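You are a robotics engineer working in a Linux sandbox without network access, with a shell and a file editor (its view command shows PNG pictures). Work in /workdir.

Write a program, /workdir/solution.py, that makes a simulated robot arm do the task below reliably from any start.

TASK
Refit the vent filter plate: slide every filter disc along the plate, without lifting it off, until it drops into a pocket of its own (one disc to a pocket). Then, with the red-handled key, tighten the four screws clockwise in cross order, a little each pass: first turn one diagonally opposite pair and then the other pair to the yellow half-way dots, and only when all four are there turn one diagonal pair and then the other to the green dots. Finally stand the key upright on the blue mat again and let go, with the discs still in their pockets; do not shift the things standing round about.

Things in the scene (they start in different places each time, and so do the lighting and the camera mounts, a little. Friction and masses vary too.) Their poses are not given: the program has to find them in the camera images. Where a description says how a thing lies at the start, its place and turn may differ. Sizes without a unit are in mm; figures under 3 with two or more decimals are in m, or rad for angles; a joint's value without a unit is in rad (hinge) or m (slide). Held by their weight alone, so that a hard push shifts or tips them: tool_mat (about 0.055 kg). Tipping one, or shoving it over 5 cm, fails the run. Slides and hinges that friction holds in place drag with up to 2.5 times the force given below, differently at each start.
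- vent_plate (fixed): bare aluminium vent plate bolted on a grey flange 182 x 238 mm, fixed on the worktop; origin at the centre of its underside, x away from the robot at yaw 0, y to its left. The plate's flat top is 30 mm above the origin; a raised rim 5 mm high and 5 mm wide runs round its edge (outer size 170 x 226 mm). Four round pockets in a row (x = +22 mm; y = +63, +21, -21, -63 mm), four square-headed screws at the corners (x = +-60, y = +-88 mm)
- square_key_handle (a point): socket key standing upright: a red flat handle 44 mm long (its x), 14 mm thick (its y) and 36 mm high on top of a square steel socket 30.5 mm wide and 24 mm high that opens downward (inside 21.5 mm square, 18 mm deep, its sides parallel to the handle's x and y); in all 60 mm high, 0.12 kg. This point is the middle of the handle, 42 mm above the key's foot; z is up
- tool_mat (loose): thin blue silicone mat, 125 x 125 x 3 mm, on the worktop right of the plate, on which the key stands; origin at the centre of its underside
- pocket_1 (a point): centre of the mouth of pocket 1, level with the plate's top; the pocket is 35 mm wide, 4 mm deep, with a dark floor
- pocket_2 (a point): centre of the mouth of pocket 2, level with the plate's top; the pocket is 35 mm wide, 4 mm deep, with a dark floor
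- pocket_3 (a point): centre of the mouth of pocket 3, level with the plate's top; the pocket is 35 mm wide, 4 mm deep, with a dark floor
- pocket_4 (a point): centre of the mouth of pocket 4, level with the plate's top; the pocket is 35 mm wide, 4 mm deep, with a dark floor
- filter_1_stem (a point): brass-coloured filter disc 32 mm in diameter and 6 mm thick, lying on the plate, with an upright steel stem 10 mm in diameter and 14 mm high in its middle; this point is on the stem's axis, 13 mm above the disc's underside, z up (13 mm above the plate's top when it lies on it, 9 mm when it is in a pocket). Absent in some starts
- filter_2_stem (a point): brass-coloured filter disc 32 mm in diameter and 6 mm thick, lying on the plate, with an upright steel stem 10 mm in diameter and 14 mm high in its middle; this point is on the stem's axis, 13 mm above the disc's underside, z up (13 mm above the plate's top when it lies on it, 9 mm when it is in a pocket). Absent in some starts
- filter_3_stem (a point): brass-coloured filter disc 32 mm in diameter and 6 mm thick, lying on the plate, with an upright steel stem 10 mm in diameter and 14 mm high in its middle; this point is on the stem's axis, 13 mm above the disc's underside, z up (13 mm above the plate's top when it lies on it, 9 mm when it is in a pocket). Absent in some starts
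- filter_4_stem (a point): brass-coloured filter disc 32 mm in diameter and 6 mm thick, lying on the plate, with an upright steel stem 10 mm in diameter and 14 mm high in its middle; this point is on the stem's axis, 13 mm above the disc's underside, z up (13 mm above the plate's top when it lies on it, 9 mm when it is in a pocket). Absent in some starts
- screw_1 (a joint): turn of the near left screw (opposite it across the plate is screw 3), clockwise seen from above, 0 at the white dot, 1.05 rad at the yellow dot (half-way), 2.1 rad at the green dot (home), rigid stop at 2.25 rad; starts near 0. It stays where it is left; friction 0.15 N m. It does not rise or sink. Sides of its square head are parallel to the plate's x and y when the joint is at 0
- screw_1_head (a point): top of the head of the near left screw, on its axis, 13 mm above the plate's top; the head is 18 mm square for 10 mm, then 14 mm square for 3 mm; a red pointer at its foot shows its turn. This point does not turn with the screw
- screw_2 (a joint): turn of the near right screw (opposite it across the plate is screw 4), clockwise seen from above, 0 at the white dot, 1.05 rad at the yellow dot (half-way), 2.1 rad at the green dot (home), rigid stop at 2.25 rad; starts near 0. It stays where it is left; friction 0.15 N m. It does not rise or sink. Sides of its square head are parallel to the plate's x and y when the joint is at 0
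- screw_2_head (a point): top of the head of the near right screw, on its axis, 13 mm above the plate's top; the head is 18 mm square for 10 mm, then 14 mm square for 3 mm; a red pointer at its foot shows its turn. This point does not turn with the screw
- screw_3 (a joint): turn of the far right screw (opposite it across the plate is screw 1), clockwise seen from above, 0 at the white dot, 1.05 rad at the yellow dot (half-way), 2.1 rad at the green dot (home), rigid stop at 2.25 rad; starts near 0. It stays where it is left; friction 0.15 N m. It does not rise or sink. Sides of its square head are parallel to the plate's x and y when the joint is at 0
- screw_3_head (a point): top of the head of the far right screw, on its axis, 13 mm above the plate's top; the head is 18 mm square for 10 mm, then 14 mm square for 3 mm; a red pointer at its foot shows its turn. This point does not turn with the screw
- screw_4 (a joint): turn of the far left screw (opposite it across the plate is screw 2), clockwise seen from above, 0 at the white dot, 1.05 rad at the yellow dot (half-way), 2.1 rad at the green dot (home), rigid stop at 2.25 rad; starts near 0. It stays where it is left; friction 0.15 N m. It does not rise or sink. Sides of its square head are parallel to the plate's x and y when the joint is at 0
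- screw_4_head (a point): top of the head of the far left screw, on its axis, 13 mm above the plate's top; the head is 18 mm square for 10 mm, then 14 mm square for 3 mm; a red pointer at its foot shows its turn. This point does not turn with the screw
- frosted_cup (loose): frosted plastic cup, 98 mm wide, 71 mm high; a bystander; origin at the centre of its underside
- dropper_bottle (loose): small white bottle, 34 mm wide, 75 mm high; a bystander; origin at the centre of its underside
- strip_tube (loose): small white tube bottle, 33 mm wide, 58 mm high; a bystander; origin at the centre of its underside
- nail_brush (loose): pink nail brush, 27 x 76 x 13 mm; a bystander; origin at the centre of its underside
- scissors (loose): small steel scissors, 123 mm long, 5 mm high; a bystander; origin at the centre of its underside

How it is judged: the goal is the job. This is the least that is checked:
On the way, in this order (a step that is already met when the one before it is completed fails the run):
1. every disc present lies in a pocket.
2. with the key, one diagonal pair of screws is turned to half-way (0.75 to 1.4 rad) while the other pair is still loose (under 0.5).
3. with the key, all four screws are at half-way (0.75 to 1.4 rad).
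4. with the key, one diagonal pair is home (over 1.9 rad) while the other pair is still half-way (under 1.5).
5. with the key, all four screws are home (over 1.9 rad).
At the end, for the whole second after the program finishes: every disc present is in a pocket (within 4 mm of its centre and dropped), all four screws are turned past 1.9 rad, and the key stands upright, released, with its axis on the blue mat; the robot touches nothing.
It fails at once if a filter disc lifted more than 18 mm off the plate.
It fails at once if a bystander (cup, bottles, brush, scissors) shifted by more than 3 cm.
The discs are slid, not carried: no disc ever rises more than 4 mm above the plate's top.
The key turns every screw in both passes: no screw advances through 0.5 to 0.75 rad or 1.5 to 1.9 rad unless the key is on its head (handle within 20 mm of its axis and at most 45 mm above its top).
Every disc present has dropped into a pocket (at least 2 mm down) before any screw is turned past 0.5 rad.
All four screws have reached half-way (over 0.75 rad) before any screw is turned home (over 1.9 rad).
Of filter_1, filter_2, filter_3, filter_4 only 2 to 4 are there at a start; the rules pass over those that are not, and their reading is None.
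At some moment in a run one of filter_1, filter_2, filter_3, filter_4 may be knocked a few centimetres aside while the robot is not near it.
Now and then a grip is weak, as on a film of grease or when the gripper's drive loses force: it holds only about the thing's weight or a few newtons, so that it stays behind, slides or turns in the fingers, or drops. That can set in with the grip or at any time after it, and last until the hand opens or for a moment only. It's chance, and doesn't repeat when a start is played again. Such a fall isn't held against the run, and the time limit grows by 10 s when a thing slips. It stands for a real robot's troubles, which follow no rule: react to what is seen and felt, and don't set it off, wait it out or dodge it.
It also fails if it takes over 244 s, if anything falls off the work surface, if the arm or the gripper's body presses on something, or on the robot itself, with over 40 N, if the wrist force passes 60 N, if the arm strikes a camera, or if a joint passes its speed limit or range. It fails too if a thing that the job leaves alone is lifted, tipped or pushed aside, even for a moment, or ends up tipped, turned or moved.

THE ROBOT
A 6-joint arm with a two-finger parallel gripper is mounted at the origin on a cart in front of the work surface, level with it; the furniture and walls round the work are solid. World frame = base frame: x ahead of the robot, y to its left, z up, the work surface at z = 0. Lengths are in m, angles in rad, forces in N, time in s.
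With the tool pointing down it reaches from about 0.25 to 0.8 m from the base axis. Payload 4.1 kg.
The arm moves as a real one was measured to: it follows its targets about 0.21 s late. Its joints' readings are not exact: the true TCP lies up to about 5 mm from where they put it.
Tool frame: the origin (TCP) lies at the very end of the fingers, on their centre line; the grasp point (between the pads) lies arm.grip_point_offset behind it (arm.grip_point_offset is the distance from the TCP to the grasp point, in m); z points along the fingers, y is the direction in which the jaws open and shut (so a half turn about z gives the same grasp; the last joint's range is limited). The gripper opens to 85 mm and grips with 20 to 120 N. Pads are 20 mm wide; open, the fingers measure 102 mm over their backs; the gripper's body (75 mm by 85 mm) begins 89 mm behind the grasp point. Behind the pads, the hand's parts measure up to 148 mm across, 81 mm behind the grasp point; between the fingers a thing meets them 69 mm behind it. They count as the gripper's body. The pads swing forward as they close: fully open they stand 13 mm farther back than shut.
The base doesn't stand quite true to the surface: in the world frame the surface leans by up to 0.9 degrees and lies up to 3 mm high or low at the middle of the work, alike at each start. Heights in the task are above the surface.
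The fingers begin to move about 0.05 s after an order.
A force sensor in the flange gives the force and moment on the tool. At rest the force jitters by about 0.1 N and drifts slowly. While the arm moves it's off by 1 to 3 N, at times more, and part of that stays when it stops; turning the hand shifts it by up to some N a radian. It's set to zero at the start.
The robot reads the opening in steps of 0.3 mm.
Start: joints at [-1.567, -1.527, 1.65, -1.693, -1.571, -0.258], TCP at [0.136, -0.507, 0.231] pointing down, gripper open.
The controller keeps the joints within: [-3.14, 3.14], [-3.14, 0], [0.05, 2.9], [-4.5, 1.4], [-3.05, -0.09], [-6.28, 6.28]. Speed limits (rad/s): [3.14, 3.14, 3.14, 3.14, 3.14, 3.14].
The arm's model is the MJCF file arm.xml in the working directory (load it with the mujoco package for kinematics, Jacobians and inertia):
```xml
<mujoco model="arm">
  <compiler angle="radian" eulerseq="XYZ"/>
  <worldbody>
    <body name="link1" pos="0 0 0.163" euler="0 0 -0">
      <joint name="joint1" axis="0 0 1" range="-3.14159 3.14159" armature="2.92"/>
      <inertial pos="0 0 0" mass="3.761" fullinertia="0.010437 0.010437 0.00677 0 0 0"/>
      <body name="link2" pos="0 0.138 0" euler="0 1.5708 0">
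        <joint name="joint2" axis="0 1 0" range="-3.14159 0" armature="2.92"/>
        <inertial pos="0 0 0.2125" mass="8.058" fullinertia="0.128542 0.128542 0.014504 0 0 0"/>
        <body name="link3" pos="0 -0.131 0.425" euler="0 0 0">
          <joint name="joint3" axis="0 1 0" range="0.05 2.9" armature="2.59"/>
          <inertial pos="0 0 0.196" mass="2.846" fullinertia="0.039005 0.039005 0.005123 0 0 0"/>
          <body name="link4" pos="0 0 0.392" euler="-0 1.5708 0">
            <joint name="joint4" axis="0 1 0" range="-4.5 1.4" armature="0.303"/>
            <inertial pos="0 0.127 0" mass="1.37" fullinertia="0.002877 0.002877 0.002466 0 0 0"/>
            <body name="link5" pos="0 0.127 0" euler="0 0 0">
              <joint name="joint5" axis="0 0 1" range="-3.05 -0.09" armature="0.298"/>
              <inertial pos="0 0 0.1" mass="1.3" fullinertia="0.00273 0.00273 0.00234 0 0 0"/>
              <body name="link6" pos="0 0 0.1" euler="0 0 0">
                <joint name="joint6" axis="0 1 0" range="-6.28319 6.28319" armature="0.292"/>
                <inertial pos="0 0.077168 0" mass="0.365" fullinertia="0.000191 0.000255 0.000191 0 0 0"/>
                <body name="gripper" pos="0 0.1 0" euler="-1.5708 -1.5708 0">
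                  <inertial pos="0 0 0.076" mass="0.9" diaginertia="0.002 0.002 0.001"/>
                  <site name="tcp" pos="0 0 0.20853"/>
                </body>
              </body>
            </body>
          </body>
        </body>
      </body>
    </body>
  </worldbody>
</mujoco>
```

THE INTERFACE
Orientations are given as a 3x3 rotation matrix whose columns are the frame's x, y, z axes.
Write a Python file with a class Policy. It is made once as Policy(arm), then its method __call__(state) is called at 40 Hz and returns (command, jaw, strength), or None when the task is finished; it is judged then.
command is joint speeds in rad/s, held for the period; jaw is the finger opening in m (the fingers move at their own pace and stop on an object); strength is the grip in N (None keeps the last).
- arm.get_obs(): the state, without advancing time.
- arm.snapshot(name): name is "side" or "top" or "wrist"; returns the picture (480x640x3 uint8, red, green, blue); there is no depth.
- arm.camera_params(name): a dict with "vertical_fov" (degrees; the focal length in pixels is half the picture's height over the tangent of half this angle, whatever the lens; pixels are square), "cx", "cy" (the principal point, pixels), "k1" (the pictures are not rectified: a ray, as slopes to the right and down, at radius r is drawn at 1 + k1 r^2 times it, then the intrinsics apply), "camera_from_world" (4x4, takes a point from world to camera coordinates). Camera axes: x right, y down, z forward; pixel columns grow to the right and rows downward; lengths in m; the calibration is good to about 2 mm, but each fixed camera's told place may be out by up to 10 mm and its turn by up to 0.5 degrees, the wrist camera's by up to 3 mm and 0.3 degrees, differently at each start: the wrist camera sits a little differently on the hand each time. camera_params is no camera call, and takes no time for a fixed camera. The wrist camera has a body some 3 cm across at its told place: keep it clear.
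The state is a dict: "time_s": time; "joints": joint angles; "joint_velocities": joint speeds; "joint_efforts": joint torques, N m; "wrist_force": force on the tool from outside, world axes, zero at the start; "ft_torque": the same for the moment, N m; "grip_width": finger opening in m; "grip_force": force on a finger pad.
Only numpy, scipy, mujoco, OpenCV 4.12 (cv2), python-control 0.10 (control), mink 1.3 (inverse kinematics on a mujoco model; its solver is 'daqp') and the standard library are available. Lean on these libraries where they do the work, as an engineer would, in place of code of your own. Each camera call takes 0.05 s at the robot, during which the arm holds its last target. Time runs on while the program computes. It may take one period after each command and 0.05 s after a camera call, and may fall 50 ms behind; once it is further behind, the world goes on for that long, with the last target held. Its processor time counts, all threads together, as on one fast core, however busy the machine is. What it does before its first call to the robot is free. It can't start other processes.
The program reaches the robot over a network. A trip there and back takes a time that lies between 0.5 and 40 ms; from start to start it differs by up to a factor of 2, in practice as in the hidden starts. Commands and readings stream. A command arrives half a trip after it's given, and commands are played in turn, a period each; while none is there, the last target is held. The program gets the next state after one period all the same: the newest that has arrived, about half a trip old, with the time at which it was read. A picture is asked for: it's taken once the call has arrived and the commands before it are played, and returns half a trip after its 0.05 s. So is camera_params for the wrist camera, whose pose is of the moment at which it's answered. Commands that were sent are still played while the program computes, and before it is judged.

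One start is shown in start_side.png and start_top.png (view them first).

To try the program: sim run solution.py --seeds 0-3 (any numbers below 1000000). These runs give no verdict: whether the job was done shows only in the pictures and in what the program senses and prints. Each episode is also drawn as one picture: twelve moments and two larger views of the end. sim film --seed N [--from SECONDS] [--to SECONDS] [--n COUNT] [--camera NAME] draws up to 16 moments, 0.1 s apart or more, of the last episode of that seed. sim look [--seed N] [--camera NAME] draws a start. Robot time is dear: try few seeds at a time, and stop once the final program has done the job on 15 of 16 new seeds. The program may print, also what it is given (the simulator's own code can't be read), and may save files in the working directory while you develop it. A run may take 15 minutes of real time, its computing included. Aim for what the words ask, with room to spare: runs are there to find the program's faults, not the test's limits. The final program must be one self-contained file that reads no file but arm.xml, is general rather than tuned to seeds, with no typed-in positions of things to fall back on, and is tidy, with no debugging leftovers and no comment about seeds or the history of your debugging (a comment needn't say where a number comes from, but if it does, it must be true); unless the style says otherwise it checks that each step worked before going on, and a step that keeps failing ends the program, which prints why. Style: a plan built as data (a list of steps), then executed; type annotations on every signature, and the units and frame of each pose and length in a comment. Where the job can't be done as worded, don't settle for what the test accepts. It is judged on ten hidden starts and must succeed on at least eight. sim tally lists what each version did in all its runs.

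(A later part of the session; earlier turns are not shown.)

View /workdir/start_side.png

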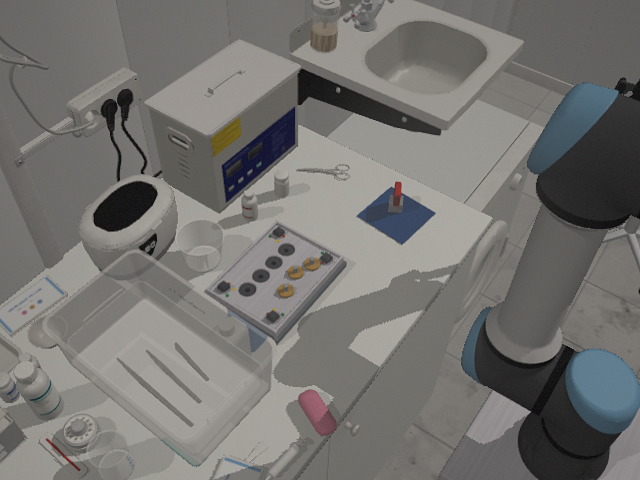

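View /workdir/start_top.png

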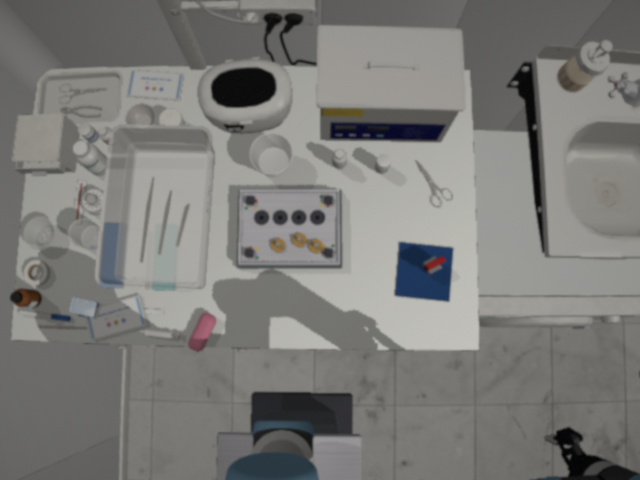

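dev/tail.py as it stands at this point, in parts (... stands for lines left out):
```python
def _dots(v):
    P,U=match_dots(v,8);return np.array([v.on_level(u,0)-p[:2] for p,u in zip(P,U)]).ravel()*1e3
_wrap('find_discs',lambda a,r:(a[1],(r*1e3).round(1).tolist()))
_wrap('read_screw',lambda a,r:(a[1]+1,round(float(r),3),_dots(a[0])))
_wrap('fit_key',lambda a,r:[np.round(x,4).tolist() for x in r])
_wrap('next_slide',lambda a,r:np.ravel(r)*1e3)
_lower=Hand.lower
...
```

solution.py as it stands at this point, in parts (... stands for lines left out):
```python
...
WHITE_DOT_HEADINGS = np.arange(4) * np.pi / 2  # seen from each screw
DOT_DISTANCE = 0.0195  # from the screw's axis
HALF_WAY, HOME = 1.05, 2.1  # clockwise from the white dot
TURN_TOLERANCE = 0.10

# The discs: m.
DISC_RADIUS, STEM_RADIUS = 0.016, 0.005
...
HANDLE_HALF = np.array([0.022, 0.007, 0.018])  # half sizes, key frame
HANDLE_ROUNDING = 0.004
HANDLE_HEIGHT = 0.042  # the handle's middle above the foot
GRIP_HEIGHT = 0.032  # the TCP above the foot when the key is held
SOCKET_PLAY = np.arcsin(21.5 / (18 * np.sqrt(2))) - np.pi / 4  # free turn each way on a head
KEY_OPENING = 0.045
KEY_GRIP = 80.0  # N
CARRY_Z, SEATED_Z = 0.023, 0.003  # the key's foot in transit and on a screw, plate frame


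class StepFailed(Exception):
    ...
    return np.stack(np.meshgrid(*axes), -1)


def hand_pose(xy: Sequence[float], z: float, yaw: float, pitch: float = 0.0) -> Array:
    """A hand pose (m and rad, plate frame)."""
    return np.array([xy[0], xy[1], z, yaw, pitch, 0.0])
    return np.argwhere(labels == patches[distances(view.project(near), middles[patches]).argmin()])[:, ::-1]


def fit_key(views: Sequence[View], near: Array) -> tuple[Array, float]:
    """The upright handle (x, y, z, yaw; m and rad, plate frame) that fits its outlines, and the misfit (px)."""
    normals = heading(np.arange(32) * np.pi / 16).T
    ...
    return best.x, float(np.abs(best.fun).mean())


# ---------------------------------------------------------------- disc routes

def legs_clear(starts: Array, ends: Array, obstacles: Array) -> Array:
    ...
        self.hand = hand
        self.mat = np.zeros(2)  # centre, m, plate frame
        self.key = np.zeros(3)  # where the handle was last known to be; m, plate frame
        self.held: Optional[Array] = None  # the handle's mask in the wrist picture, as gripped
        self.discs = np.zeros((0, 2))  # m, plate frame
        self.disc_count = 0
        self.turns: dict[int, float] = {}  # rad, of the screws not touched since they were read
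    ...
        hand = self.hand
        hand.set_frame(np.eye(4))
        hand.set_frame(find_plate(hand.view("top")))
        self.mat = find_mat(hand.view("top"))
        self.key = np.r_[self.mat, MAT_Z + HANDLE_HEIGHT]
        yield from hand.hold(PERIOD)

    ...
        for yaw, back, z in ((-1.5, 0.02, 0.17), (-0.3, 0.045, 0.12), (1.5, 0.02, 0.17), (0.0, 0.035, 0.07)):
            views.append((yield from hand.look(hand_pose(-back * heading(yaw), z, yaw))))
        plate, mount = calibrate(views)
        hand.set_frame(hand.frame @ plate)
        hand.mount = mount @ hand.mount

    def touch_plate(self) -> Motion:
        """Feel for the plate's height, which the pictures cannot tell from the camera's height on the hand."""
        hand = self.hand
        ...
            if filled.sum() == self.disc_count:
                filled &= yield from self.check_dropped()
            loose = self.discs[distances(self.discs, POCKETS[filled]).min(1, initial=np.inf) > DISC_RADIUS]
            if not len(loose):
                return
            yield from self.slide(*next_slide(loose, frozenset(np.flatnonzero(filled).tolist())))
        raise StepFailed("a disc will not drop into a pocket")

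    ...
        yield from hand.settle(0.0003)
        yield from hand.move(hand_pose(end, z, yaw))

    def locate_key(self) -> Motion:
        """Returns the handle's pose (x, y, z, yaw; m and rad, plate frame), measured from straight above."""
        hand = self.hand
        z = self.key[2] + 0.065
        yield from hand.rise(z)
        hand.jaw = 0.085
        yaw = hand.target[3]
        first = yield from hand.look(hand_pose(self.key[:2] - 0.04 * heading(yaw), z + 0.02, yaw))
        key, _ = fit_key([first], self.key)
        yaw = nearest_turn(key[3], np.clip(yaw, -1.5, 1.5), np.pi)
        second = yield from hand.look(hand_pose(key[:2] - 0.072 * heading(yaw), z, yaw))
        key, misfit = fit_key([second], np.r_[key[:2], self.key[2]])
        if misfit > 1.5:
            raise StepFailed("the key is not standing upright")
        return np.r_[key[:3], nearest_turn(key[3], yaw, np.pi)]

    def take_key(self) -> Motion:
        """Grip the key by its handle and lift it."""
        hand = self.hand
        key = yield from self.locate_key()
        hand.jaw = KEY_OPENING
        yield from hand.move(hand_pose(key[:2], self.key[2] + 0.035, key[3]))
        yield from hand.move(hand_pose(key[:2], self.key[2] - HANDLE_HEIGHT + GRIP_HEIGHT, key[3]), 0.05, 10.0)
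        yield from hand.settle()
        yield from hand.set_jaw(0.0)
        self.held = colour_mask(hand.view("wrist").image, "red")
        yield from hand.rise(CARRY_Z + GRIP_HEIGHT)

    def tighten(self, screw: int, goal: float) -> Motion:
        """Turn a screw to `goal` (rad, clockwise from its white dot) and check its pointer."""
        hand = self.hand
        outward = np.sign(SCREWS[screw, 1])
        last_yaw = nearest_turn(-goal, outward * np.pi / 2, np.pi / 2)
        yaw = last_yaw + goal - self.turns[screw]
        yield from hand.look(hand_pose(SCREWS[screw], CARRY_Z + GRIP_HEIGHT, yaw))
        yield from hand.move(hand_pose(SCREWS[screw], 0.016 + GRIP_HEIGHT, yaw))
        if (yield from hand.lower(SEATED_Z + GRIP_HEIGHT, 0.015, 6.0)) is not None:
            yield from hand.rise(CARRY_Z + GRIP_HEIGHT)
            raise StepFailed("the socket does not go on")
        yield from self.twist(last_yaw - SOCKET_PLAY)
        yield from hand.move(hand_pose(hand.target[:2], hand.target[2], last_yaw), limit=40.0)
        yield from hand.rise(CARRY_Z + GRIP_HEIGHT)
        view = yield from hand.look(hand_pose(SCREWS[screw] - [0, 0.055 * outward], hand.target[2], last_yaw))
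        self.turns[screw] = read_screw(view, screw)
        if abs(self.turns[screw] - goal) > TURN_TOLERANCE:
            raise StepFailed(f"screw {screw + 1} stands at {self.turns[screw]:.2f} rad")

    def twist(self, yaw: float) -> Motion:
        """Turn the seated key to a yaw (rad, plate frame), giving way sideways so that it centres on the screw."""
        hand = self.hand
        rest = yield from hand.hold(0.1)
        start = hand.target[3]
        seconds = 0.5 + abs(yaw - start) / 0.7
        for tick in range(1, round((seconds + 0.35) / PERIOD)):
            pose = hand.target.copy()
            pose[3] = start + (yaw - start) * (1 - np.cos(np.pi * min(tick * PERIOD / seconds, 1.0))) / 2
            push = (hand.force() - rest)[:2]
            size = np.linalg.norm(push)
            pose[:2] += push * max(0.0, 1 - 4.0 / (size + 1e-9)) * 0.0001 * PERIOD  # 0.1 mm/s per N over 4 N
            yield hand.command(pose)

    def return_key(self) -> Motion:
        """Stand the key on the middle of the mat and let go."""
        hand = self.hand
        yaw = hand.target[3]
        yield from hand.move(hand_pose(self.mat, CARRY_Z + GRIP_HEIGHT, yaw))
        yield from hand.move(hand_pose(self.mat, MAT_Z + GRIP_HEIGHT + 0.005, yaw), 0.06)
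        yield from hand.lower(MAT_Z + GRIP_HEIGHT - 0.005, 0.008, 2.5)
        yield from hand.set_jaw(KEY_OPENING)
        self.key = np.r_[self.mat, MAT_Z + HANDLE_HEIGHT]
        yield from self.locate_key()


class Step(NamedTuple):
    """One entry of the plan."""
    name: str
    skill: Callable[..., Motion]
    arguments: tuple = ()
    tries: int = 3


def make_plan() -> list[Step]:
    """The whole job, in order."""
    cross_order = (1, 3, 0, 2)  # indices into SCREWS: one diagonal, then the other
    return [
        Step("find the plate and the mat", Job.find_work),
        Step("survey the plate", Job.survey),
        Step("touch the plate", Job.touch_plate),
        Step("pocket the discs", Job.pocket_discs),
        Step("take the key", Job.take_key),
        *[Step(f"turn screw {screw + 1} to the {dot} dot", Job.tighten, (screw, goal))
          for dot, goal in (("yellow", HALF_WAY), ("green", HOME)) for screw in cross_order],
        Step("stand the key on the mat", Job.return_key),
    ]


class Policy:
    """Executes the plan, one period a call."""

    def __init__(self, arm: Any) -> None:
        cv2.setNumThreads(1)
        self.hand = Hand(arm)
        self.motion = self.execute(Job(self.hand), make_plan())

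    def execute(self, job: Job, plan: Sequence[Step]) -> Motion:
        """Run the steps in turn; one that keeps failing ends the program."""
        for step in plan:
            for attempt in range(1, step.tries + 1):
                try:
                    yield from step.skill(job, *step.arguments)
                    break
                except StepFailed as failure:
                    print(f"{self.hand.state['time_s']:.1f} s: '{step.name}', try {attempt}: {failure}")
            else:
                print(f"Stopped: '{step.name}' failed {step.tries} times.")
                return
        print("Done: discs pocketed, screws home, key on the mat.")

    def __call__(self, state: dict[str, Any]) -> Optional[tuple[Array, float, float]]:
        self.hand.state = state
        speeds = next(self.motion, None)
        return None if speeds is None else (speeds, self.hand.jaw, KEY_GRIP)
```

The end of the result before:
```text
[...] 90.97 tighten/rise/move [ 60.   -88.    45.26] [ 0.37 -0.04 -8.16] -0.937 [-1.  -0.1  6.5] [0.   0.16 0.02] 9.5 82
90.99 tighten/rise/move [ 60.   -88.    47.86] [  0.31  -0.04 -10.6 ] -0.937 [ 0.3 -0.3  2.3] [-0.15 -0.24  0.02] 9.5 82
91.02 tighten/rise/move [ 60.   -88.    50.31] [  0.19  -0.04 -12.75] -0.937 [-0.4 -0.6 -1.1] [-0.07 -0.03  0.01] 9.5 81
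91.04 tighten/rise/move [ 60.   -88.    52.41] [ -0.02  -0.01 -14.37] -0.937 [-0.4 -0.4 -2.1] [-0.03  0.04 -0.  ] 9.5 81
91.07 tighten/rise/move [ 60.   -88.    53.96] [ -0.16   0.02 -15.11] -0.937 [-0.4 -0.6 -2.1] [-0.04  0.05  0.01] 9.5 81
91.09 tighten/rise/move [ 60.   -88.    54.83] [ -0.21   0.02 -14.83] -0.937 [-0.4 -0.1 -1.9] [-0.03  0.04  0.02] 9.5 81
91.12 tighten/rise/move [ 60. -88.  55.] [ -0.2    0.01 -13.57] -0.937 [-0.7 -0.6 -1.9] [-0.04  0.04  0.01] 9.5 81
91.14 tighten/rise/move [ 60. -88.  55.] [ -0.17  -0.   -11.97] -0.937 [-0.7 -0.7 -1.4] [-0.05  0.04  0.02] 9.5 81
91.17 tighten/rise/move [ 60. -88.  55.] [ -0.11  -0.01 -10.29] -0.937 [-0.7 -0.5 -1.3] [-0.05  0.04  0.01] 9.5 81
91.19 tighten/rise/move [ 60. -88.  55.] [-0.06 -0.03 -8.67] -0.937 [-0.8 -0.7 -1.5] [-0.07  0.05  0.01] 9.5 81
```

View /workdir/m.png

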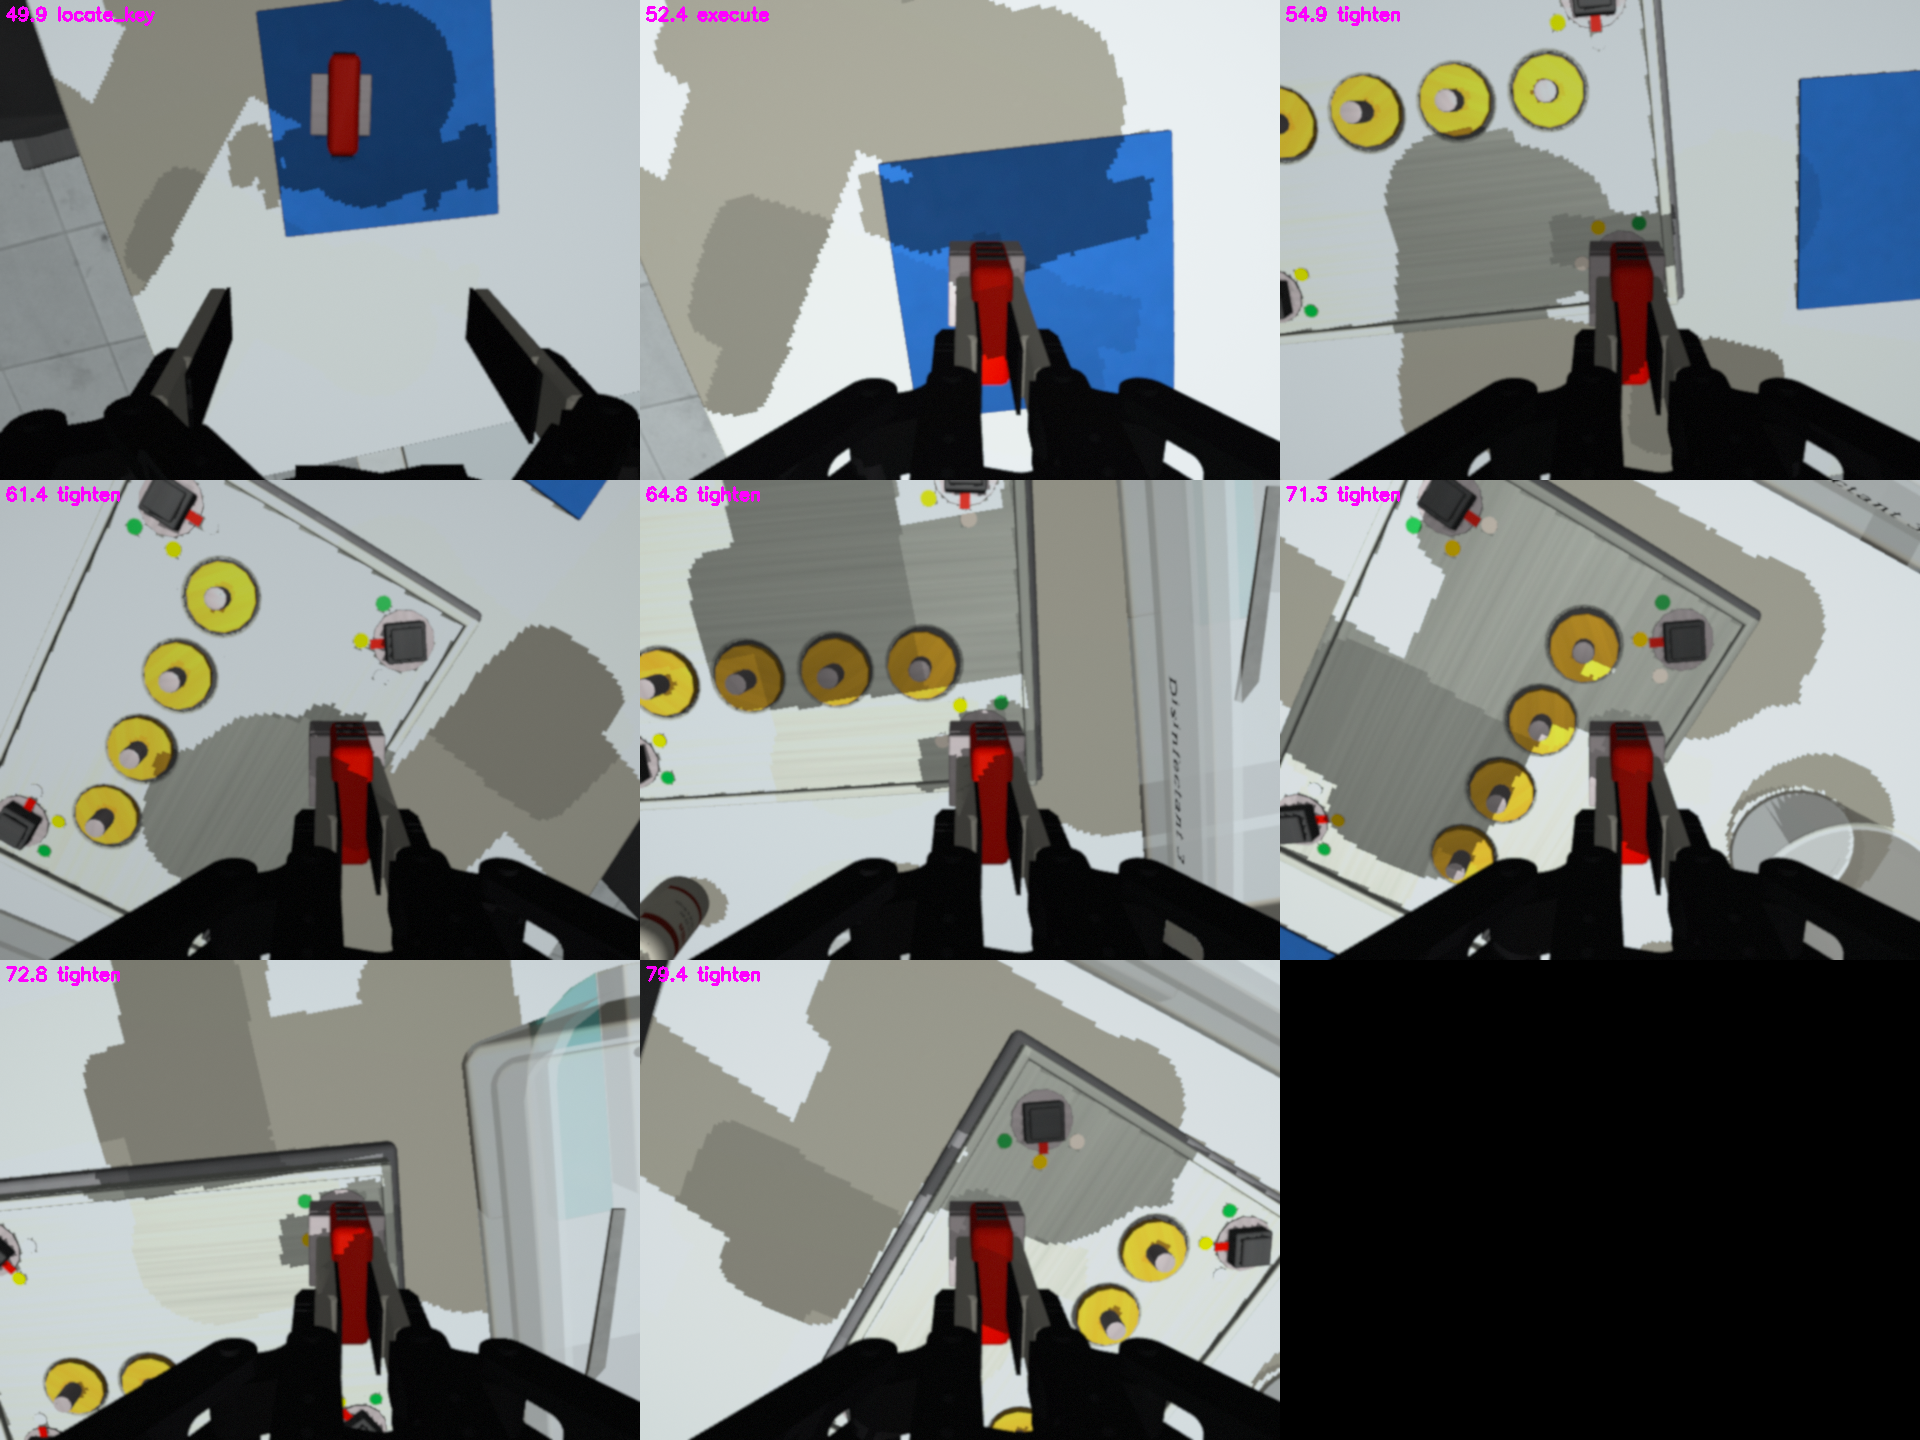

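```bash
cd /workdir; cat > dev/e1.py <<'E'
s=open('solution.py').read()
def between(a,b,new):
    global s
    i=s.index(a);j=s.index(b,i);s=s[:i]+new+s[j:]
def rep(a,b):
    global s
    assert s.count(a)==1,a;s=s.replace(a,b)
rep("TURN_TOLERANCE = 0.10\n","TURN_TOLERANCE = 0.11\nFREE_SPOT = np.array([-0.038, 0.0])  # bare and flat once the discs are pocketed\n")
rep("GRIP_HEIGHT = 0.032 ","SOCKET_HALF = np.array([0.01525, 0.01525, 0.012])  # half sizes, key frame\nGRIP_HEIGHT = 0.032 ")
rep("KEY_OPENING = 0.045\n","WIND_UP = 0.04  # turn lost in the fingers under load\nKEY_OPENING = 0.045\n")
rep("CARRY_Z, SEATED_Z = 0.023, 0.003  # the key's foot in transit and on a screw, plate frame\n",
"""CARRY_Z = 0.022  # the key's foot in transit, above the stems; plate frame
SEATED_Z = 0.0058  # the foot on a screw, above the rim that its corners sweep over; plate frame
""")
rep("def hand_pose(",'''def box_corners(half: Array) -> Array:
    """The eight corners of a box with the given half sizes (m, its own frame)."""
    return np.array(list(itertools.product((-1, 1), repeat=3))) * half


def hand_pose(''')
between("def fit_key(","# ---------------------------------------------------------------- disc routes",'''def fit_handle(views: Sequence[View], near: Array, upright: bool) -> tuple[Array, float]:
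    """Plate-from-handle transform that fits the red outlines near a point (m, plate frame), and the misfit (px)."""
    normals = heading(np.arange(32) * np.pi / 16).T
    core = box_corners(HANDLE_HALF - HANDLE_ROUNDING)
    patches = [handle_pixels(view, near) for view in views]
    extents = [(patch @ normals).max(0) + 0.7 for patch in patches]  # px, out to the blurred edge

    def placed(x: Array) -> Array:
        return rigid(x[:3], Rotation.from_euler("Z", x[3]) if upright else Rotation.from_rotvec(x[3:]))

    def misfit(x: Array) -> Array:
        corners = transform(placed(x), core)
        misses = [[(x[2] - near[2]) / (0.0005 if upright else 0.03)]]
        for view, extent in zip(views, extents):
            rounding = HANDLE_ROUNDING * view.focal / transform(view.camera, corners)[:, 2:]  # px
            misses.append((view.project(corners) @ normals + rounding).max(0) - extent)
        return np.concatenate(misses)

    guesses = [[yaw] for yaw in (-1.0, 0.0, 1.0)]
    if not upright:
        guesses = [Rotation.from_euler("ZYX", yaw + tilt).as_rotvec()
                   for yaw in guesses for tilt in ([0, 0], [1.5, 0], [0, 1.2], [0, 1.9])]
    xy = views[-1].on_level(patches[-1].mean(0), near[2])
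    fits = [least_squares(misfit, [*xy, near[2], *guess], loss="soft_l1", max_nfev=25,
                          x_scale=[0.01] * 3 + [0.3] * len(guess)) for guess in guesses]
    best = min(fits, key=lambda fit: fit.cost)
    return placed(best.x), float(np.abs(best.fun).mean())


def socket_down(views: Sequence[View], handle: Array) -> Array:
    """The plate-from-handle transform, turned end for end if need be so that its z points away from the socket."""
    def outline_contrast(view: View, pose: Array) -> float:
        socket = transform(pose, box_corners(SOCKET_HALF) - [0, 0, HANDLE_HEIGHT - SOCKET_HALF[2]])
        hull = cv2.convexHull(view.project(socket).astype(np.int32))
        outline = cv2.polylines(np.zeros(view.image.shape[:2], np.uint8), [hull], True, 1)
        edges = cv2.dilate(cv2.Canny(view.image, 20, 50), np.ones((5, 5), np.uint8))
        return cv2.mean(edges, outline)[0]

    choices = [handle, handle @ np.diag([1, -1, -1, 1])]
    if abs(handle[2, 2]) > 0.7:
        return max(choices, key=lambda pose: pose[2, 2])
    return max(choices, key=lambda pose: sum(outline_contrast(view, pose) for view in views))


''')
rep("""        self.held: Optional[Array] = None  # the handle's mask in the wrist picture, as gripped
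""","""        self.held: Optional[Array] = None  # the handle's first and last picture row while the grip is sound
        self.hang = GRIP_HEIGHT  # the key's foot below the TCP, m
        self.disc_astray = False
""")
rep("""            if not len(loose):
""","""            if not len(loose):
                self.disc_astray = False
""")
between("    def locate_key(","class Step(NamedTuple)",'''    def locate_key(self) -> Motion:
        """Returns the plate-from-handle transform, and whether the key stands square on the mat or the plate."""
        hand = self.hand
        z = self.key[2] + 0.065  # m, plate frame
        yield from hand.rise(max(z, 0.075))
        hand.jaw = 0.085
        yaw = np.clip(hand.target[3], -2.0, 2.0)
        views = [(yield from hand.look(hand_pose(self.key[:2] - 0.04 * heading(yaw), z + 0.05, yaw)))]
        handle, _ = fit_handle(views, self.key, upright=True)
        self.key = np.r_[handle[:2, 3], ground_z(handle[:2, 3]) + HANDLE_HEIGHT]
        yaw = nearest_turn(np.arctan2(handle[1, 0], handle[0, 0]), yaw / 2, np.pi)
        views.append((yield from hand.look(hand_pose(self.key[:2] - 0.072 * heading(yaw), z, yaw))))
        handle, misfit = fit_handle(views[1:], self.key, upright=True)
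        xy = handle[:2, 3]
        on_flat = np.linalg.norm(xy - self.mat) < 0.065 or np.linalg.norm(xy - FREE_SPOT) < 0.018
        if on_flat and misfit < 0.9 and fit_handle(views, self.key, upright=True)[1] < 1.3:
            return handle, True
        aside = self.key[:2] - 0.04 * heading(yaw) + 0.08 * heading(yaw + np.pi / 2)
        views.append((yield from hand.look(hand_pose(aside, z + 0.01, yaw))))
        handle, misfit = fit_handle(views, self.key, upright=False)
        if misfit > 2.5:
            raise StepFailed("the key's pose cannot be made out")
        return socket_down(views, handle), False

    def grip(self, handle: Array) -> Motion:
        """Close on the handle (plate-from-handle), leaning with it; returns the pitch (rad) that rights the key."""
        hand = self.hand
        across = 1 if abs(handle[2, 1]) < abs(handle[2, 0]) + 0.4 else 0  # the handle's axis between the jaws
        yaw = nearest_turn(np.arctan2(handle[1, across], handle[0, across]) + np.pi / 2, hand.target[3], np.pi)
        lean = np.arctan2(handle[:2, 2] @ heading(yaw), handle[2, 2])
        if lean > 0.5:  # keep the camera on the upper side
            yaw, lean = nearest_turn(yaw + np.pi, 0.0, 2 * np.pi), -lean
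        pose = hand_pose(handle[:2, 3], handle[2, 3], yaw, 0.45 * lean)
        forward = np.r_[pose_matrix(pose)[:3, 2], 0, 0, 0]
        depth = HANDLE_HEIGHT - GRIP_HEIGHT if abs(lean) < 0.8 else 0.005  # m past the handle's middle
        hand.jaw = KEY_OPENING if across else 0.066
        yield from hand.move(pose - 0.05 * forward)
        yield from hand.settle(0.003)
        yield from hand.move(pose + depth * forward, 0.05, 10.0)
        yield from hand.settle()
        yield from hand.set_jaw(0.0)
        self.hang = GRIP_HEIGHT
        if abs(hand.state["grip_width"] - 2 * HANDLE_HALF[across]) > 0.008:
            yield from self.release()
            raise StepFailed("the fingers missed the handle")
        return pose[4] - lean

    def release(self) -> Motion:
        """Open the fingers clear of the handle."""
        self.held = None
        yield from self.hand.set_jaw(min(0.085, max(KEY_OPENING, self.hand.state["grip_width"] + 0.025)))

    def handle_rows(self, view: View) -> Array:
        """First and last picture row of the handle between the fingers."""
        rows = handle_pixels(view, self.hand.target[:3] + [0, 0, HANDLE_HEIGHT - GRIP_HEIGHT])[:, 1]
        return np.percentile(rows, (1, 99))

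    def check_held(self, view: View) -> None:
        """Fail if the key is seen to have moved in the fingers."""
        self.key = np.r_[self.hand.target[:2], ground_z(self.hand.target[:2]) + HANDLE_HEIGHT]
        gripped, self.held = self.held, None
        if (np.abs(self.handle_rows(view) - gripped) > (6.0, 2.5)).any():
            raise StepFailed("the key has moved in the fingers")
        self.held = gripped

    def holding(self, motion: Motion) -> Motion:
        """Run a motion, breaking it off if the fingers are felt to lose their hold on the key."""
        hand = self.hand
        width = hand.state["grip_width"]
        for speeds in motion:
            yield speeds
            if abs(hand.state["grip_width"] - width) > 0.006 or hand.state["grip_force"] < 0.2 * KEY_GRIP:
                xy = hand.pose()[:2]
                self.held, self.key = None, np.r_[xy, ground_z(xy) + HANDLE_HEIGHT]
                raise StepFailed("the grip on the key gave way")

    def touch_down(self, spot: Array, doubt: float) -> Motion:
        """Lower the key until its foot, known to within `doubt` (m), is felt to land on a spot (m, plate frame)."""
        hand = self.hand
        yaw, pitch = hand.target[3:5]
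        z = ground_z(spot) + self.hang
        yield from hand.move(hand_pose(spot, hand.target[2], yaw, pitch))
        self.key = np.r_[spot, ground_z(spot) + HANDLE_HEIGHT]
        yield from hand.move(hand_pose(spot, z + doubt, yaw, pitch), 0.06)
        landed = yield from hand.lower(z - 0.003, min(1.5 * doubt, 0.012), 2.5)
        if landed is None:
            self.held = None
        else:
            self.hang = landed - ground_z(spot)

    def put_aside(self) -> Motion:
        """Let go of a badly held key where it can stand, so that it can be gripped afresh."""
        hand = self.hand
        yield from hand.settle()
        on_screw = distances(hand.target[:2], SCREWS).min() < 0.01 and hand.target[2] - self.hang < 0.012
        if hand.state["grip_width"] > 0.005 and not on_screw:
            spot = FREE_SPOT if ground_z(hand.target[:2]) == 0 else self.mat
            yield from hand.rise(ground_z(spot) + CARRY_Z + self.hang + 0.012)
            yield from self.holding_loosely(self.touch_down(spot, 0.028))
        yield from self.release()

    def holding_loosely(self, motion: Motion) -> Motion:
        """Run a motion for as long as there is something between the fingers."""
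        for speeds in motion:
            yield speeds
            if self.hand.state["grip_width"] < 0.005:
                self.key[:2] = self.hand.pose()[:2]
                return

    def stand_key(self) -> Motion:
        """Get the key to stand square on a flat place, wherever it is; returns the plate-from-handle transform."""
        hand = self.hand
        if hand.jaw == 0:
            yield from self.put_aside()
        for _ in range(3):
            handle, square = yield from self.locate_key()
            if square:
                return handle
            pitch = yield from self.grip(handle)
            fallen = abs(pitch) > 0.3
            yield from hand.rise(CARRY_Z + HANDLE_HEIGHT + 0.01 * fallen)
            yaw = -np.pi / 2 if fallen else hand.target[3]  # a leaning hand has room on the mat's side
            yield from self.holding(hand.move(hand_pose(FREE_SPOT, hand.target[2], yaw, pitch)))
            yield from self.holding(self.touch_down(FREE_SPOT, 0.016))
            yield from self.release()
        raise StepFailed("the key will not stand")

    def take_key(self) -> Motion:
        """Grip the standing key, and gauge how far it hangs below the fingers by touching the plate with it."""
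        hand = self.hand
        yield from self.grip((yield from self.stand_key()))
        gripped = self.handle_rows(hand.view("wrist"))
        yield from self.holding(hand.rise(CARRY_Z + self.hang))
        self.held = gripped
        yield from self.holding(self.touch_down(FREE_SPOT, 0.004))
        if self.held is None:
            raise StepFailed("the key's foot was not felt on the plate")
        yield from self.holding(hand.rise(CARRY_Z + self.hang))

    def tighten(self, screw: int, goal: float) -> Motion:
        """Turn a screw to `goal` (rad, clockwise from its white dot), first making good any mishap."""
        if self.disc_astray:
            yield from self.return_key()
            yield from self.pocket_discs()
        if self.held is None:
            yield from self.take_key()
        yield from self.holding(self.work_screw(screw, goal))

    def work_screw(self, screw: int, goal: float) -> Motion:
        """Seat the key, turn to `goal` (rad), lift it off and check the pointer."""
        hand = self.hand
        last_yaw = nearest_turn(-goal, np.sign(SCREWS[screw, 1]) * np.pi / 2, np.pi / 2)  # camera outboard
        if screw not in self.turns:
            yield from self.inspect_screw(screw, last_yaw)
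        if abs(self.turns[screw] - goal) < TURN_TOLERANCE:
            return
        yield from self.seat(screw, last_yaw + goal - self.turns.pop(screw))
        overrun = np.sign(last_yaw - hand.target[3]) * (SOCKET_PLAY + WIND_UP)
        yield from self.twist(last_yaw + overrun)
        yield from hand.move(hand_pose(hand.target[:2], hand.target[2], last_yaw + 0.3 * overrun), limit=40.0)
        yield from self.inspect_screw(screw, last_yaw)
        if abs(self.turns[screw] - goal) >= TURN_TOLERANCE:
            raise StepFailed(f"screw {screw + 1} stands at {self.turns[screw]:.2f} rad")

    def inspect_screw(self, screw: int, yaw: float) -> Motion:
        """Draw the key back, at a yaw (rad, plate frame), to read a screw; checks the key and the discs too."""
        hand = self.hand
        yield from hand.rise(CARRY_Z + self.hang)
        inboard = SCREWS[screw] - [0, 0.055 * np.sign(SCREWS[screw, 1])]
        view = yield from hand.look(hand_pose(inboard, hand.target[2], yaw))
        self.check_held(view)
        self.disc_astray |= bool((distances(find_discs(view, DISC_Z), POCKETS).min(1) > 0.012).any())
        self.turns[screw] = read_screw(view, screw)

    def seat(self, screw: int, yaw: float) -> Motion:
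        """Lower the socket over a screw's head at a yaw (rad, plate frame)."""
        hand = self.hand
        self.check_held((yield from hand.look(hand_pose(SCREWS[screw], CARRY_Z + self.hang, yaw))))
        stopped = yield from hand.lower(SEATED_Z + self.hang, 0.015, 5.0)
        if stopped is not None and stopped - self.hang > SEATED_Z + 0.001:
            yield from hand.rise(CARRY_Z + self.hang)
            self.held = None
            raise StepFailed("the socket does not go on the head")

    def twist(self, yaw: float) -> Motion:
        """Turn the seated key to a yaw (rad, plate frame), giving way sideways so that it centres on the screw."""
        hand = self.hand
        rest = yield from hand.hold(0.1)
        start, rest_moment = hand.target[3], hand.state["ft_torque"][2]
        seconds = 0.5 + abs(yaw - start) / 0.7
        for tick in range(1, round((seconds + 0.35) / PERIOD)):
            push = (hand.force() - rest)[:2]
            size = np.linalg.norm(push)
            if size > 35.0 or abs(hand.state["ft_torque"][2] - rest_moment) > 1.2:  # N, N m
                hand.target = hand.pose() - [0, 0, 0, 0.1 * np.sign(yaw - start), 0, 0]
                yield from hand.settle()
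                raise StepFailed("the screw resists too much")
            pose = hand.target.copy()
            pose[3] = start + (yaw - start) * (1 - np.cos(np.pi * min(tick * PERIOD / seconds, 1.0))) / 2
            pose[:2] += push * max(0.0, 1 - 4.0 / (size + 1e-9)) * 0.0001 * PERIOD  # 0.1 mm/s per N over 4 N
            yield hand.command(pose)

    def return_key(self) -> Motion:
        """Stand the key on the middle of the mat, let go and see that it stands there."""
        if self.held is None:
            yield from self.take_key()
        yield from self.holding(self.hand.rise(CARRY_Z + self.hang))
        yield from self.holding(self.touch_down(self.mat, 0.005))
        yield from self.release()
        handle, square = yield from self.locate_key()
        if not square or np.linalg.norm(handle[:2, 3] - self.mat) > 0.03:
            raise StepFailed("the key is not standing on the mat")

    def final_check(self) -> Motion:
        """See that the discs are still pocketed and the screws home, and put right what is not."""
        yield from self.pocket_discs()
        short = [screw for screw, turn in self.turns.items() if turn < HOME - 1.5 * TURN_TOLERANCE]
        for screw in short:
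            yield from self.tighten(screw, HOME)
        if short:
            yield from self.return_key()


''')
rep("def hand_pose(",'''def ground_z(xy: Array) -> float:
    """Height at which the key stands at a place: on the plate, or else on the mat (m, plate frame)."""
    return 0.0 if (np.abs(xy) < RIM_INSIDE + 0.01).all() else MAT_Z


def hand_pose(''')
rep("""Job.return_key),
""","""Job.return_key),
        Step("check the discs and the screws", Job.final_check),
""")
rep("tries: int = 3","tries: int = 4")
rep("""        hand.set_frame(hand.frame @ plate)
""","""        hand.set_frame(hand.frame @ plate)
        self.mat = plate[:2, :2].T @ self.mat  # the shift is the top camera's error, common to plate and mat
        self.key = np.r_[self.mat, MAT_Z + HANDLE_HEIGHT]
""")
rep("""        self.mat = find_mat(hand.view("top"))
        self.key = np.r_[self.mat, MAT_Z + HANDLE_HEIGHT]
""","""        self.mat = find_mat(hand.view("top"))
""")
open('solution.py','w').write(s)
t=open('dev/tail.py').read()
t=t.replace("_wrap('fit_key',lambda a,r:[np.round(x,4).tolist() for x in r])","""_wrap('fit_handle',lambda a,r:(len(a[0]),r[0][:3,3]*1e3,r[0][:3,0],r[0][:3,2],round(r[1],2)))
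_wrap('socket_down',lambda a,r:r[:3,2])
_rows=Job.handle_rows
def rows(s,v):
    r=_rows(s,v);_p('rows',r);return r
Job.handle_rows=rows""").replace("_dots(a[0]))","_dots(a[0]).reshape(-1,2).mean(0))")
open('dev/tail.py','w').write(t)
E
python dev/e1.py; cat solution.py dev/tail.py > dev/run.py; rm data/r*; sim run dev/run.py --seeds 0-3
```

```text
seed 0: ran (111.17 s, 1.15 s of it while the program computed)
  peaks (forces smoothed over 0.04 s; joint_speed as a share of its limit): {'wrist_N': 9.27, 'joint_speed': 0.75}
  printed:
    46.8 s: 'take the key', try 1: the grip on the key gave way
    91.2 s: 'turn screw 3 to the yellow dot', try 1: screw 3 stands at 0.90 rad
    97.3 s: 'turn screw 3 to the yellow dot', try 2: screw 3 stands at 0.91 rad
    103.5 s: 'turn screw 3 to the yellow dot', try 3: screw 3 stands at 0.91 rad
    109.6 s: 'turn screw 3 to the yellow dot', try 4: screw 3 stands at 0.91 rad
    Stopped: 'turn screw 3 to the yellow dot' failed 4 times.
    r36890
    1:0.035 4:0.062 2:0.161 3:0.092 2:0.95 4:1.056 1:0.994 3:0.9 3:0.912 3:0.914 3:0.913
seed 1: ran (129.85 s, 0.88 s of it while the program computed)
  peaks (forces smoothed over 0.04 s; joint_speed as a share of its limit): {'wrist_N': 12.81, 'joint_speed': 0.78}
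  printed:
    109.8 s: 'turn screw 3 to the green dot', try 1: screw 3 stands at 1.95 rad
    116.0 s: 'turn screw 3 to the green dot', try 2: screw 3 stands at 1.96 rad
    122.2 s: 'turn screw 3 to the green dot', try 3: screw 3 stands at 1.96 rad
    128.3 s: 'turn screw 3 to the green dot', try 4: screw 3 stands at 1.96 rad
    Stopped: 'turn screw 3 to the green dot' failed 4 times.
    r35254
    1:0.118 4:0.195 2:0.175 3:0.11 2:0.963 4:1.009 1:1.007 3:0.97 2:2.022 4:2.031 1:2.062 3:1.951 3:1.961 3:1.963 3:1.963
seed 2: ran (141.74 s, 1.22 s of it while the program computed)
  peaks (forces smoothed over 0.04 s; joint_speed as a share of its limit): {'wrist_N': 9.25, 'joint_speed': 0.76}
  printed:
    108.0 s: 'turn screw 1 to the green dot', try 1: screw 1 stands at 1.99 rad
    122.6 s: 'turn screw 3 to the green dot', try 1: screw 3 stands at 1.98 rad
    Done: discs pocketed, screws home, key on the mat.
    r43160
    1:0.18 4:0.111 2:0.16 3:0.062 2:0.993 4:1.058 1:0.954 3:0.994 2:2.058 4:2.076 1:1.99 1:1.997 3:1.984 3:1.996 1:1.984 4:2.019 2:2.018 3:2.062
seed 3: ran (129.07 s, 0.73 s of it while the program computed)
  peaks (forces smoothed over 0.04 s; joint_speed as a share of its limit): {'wrist_N': 8.72, 'joint_speed': 0.73}
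  printed:
    109.2 s: 'turn screw 3 to the green dot', try 1: screw 3 stands at 1.97 rad
    115.3 s: 'turn screw 3 to the green dot', try 2: screw 3 stands at 1.98 rad
    121.4 s: 'turn screw 3 to the green dot', try 3: screw 3 stands at 1.98 rad
    127.5 s: 'turn screw 3 to the green dot', try 4: screw 3 stands at 1.98 rad
    Stopped: 'turn screw 3 to the green dot' failed 4 times.
    r28207
    1:0.133 4:0.144 2:0.217 3:0.036 2:0.973 4:1.033 1:1.04 3:0.985 2:2.047 4:2.045 1:2.067 3:1.973 3:1.982 3:1.982 3:1.982
seed 0 drawn, picture: /workdir/pics/film_11_0.png
seed 1 drawn, picture: /workdir/pics/film_11_1.png
seed 2 drawn, picture: /workdir/pics/film_11_2.png
seed 3 drawn, picture: /workdir/pics/film_11_3.png
4 run
```

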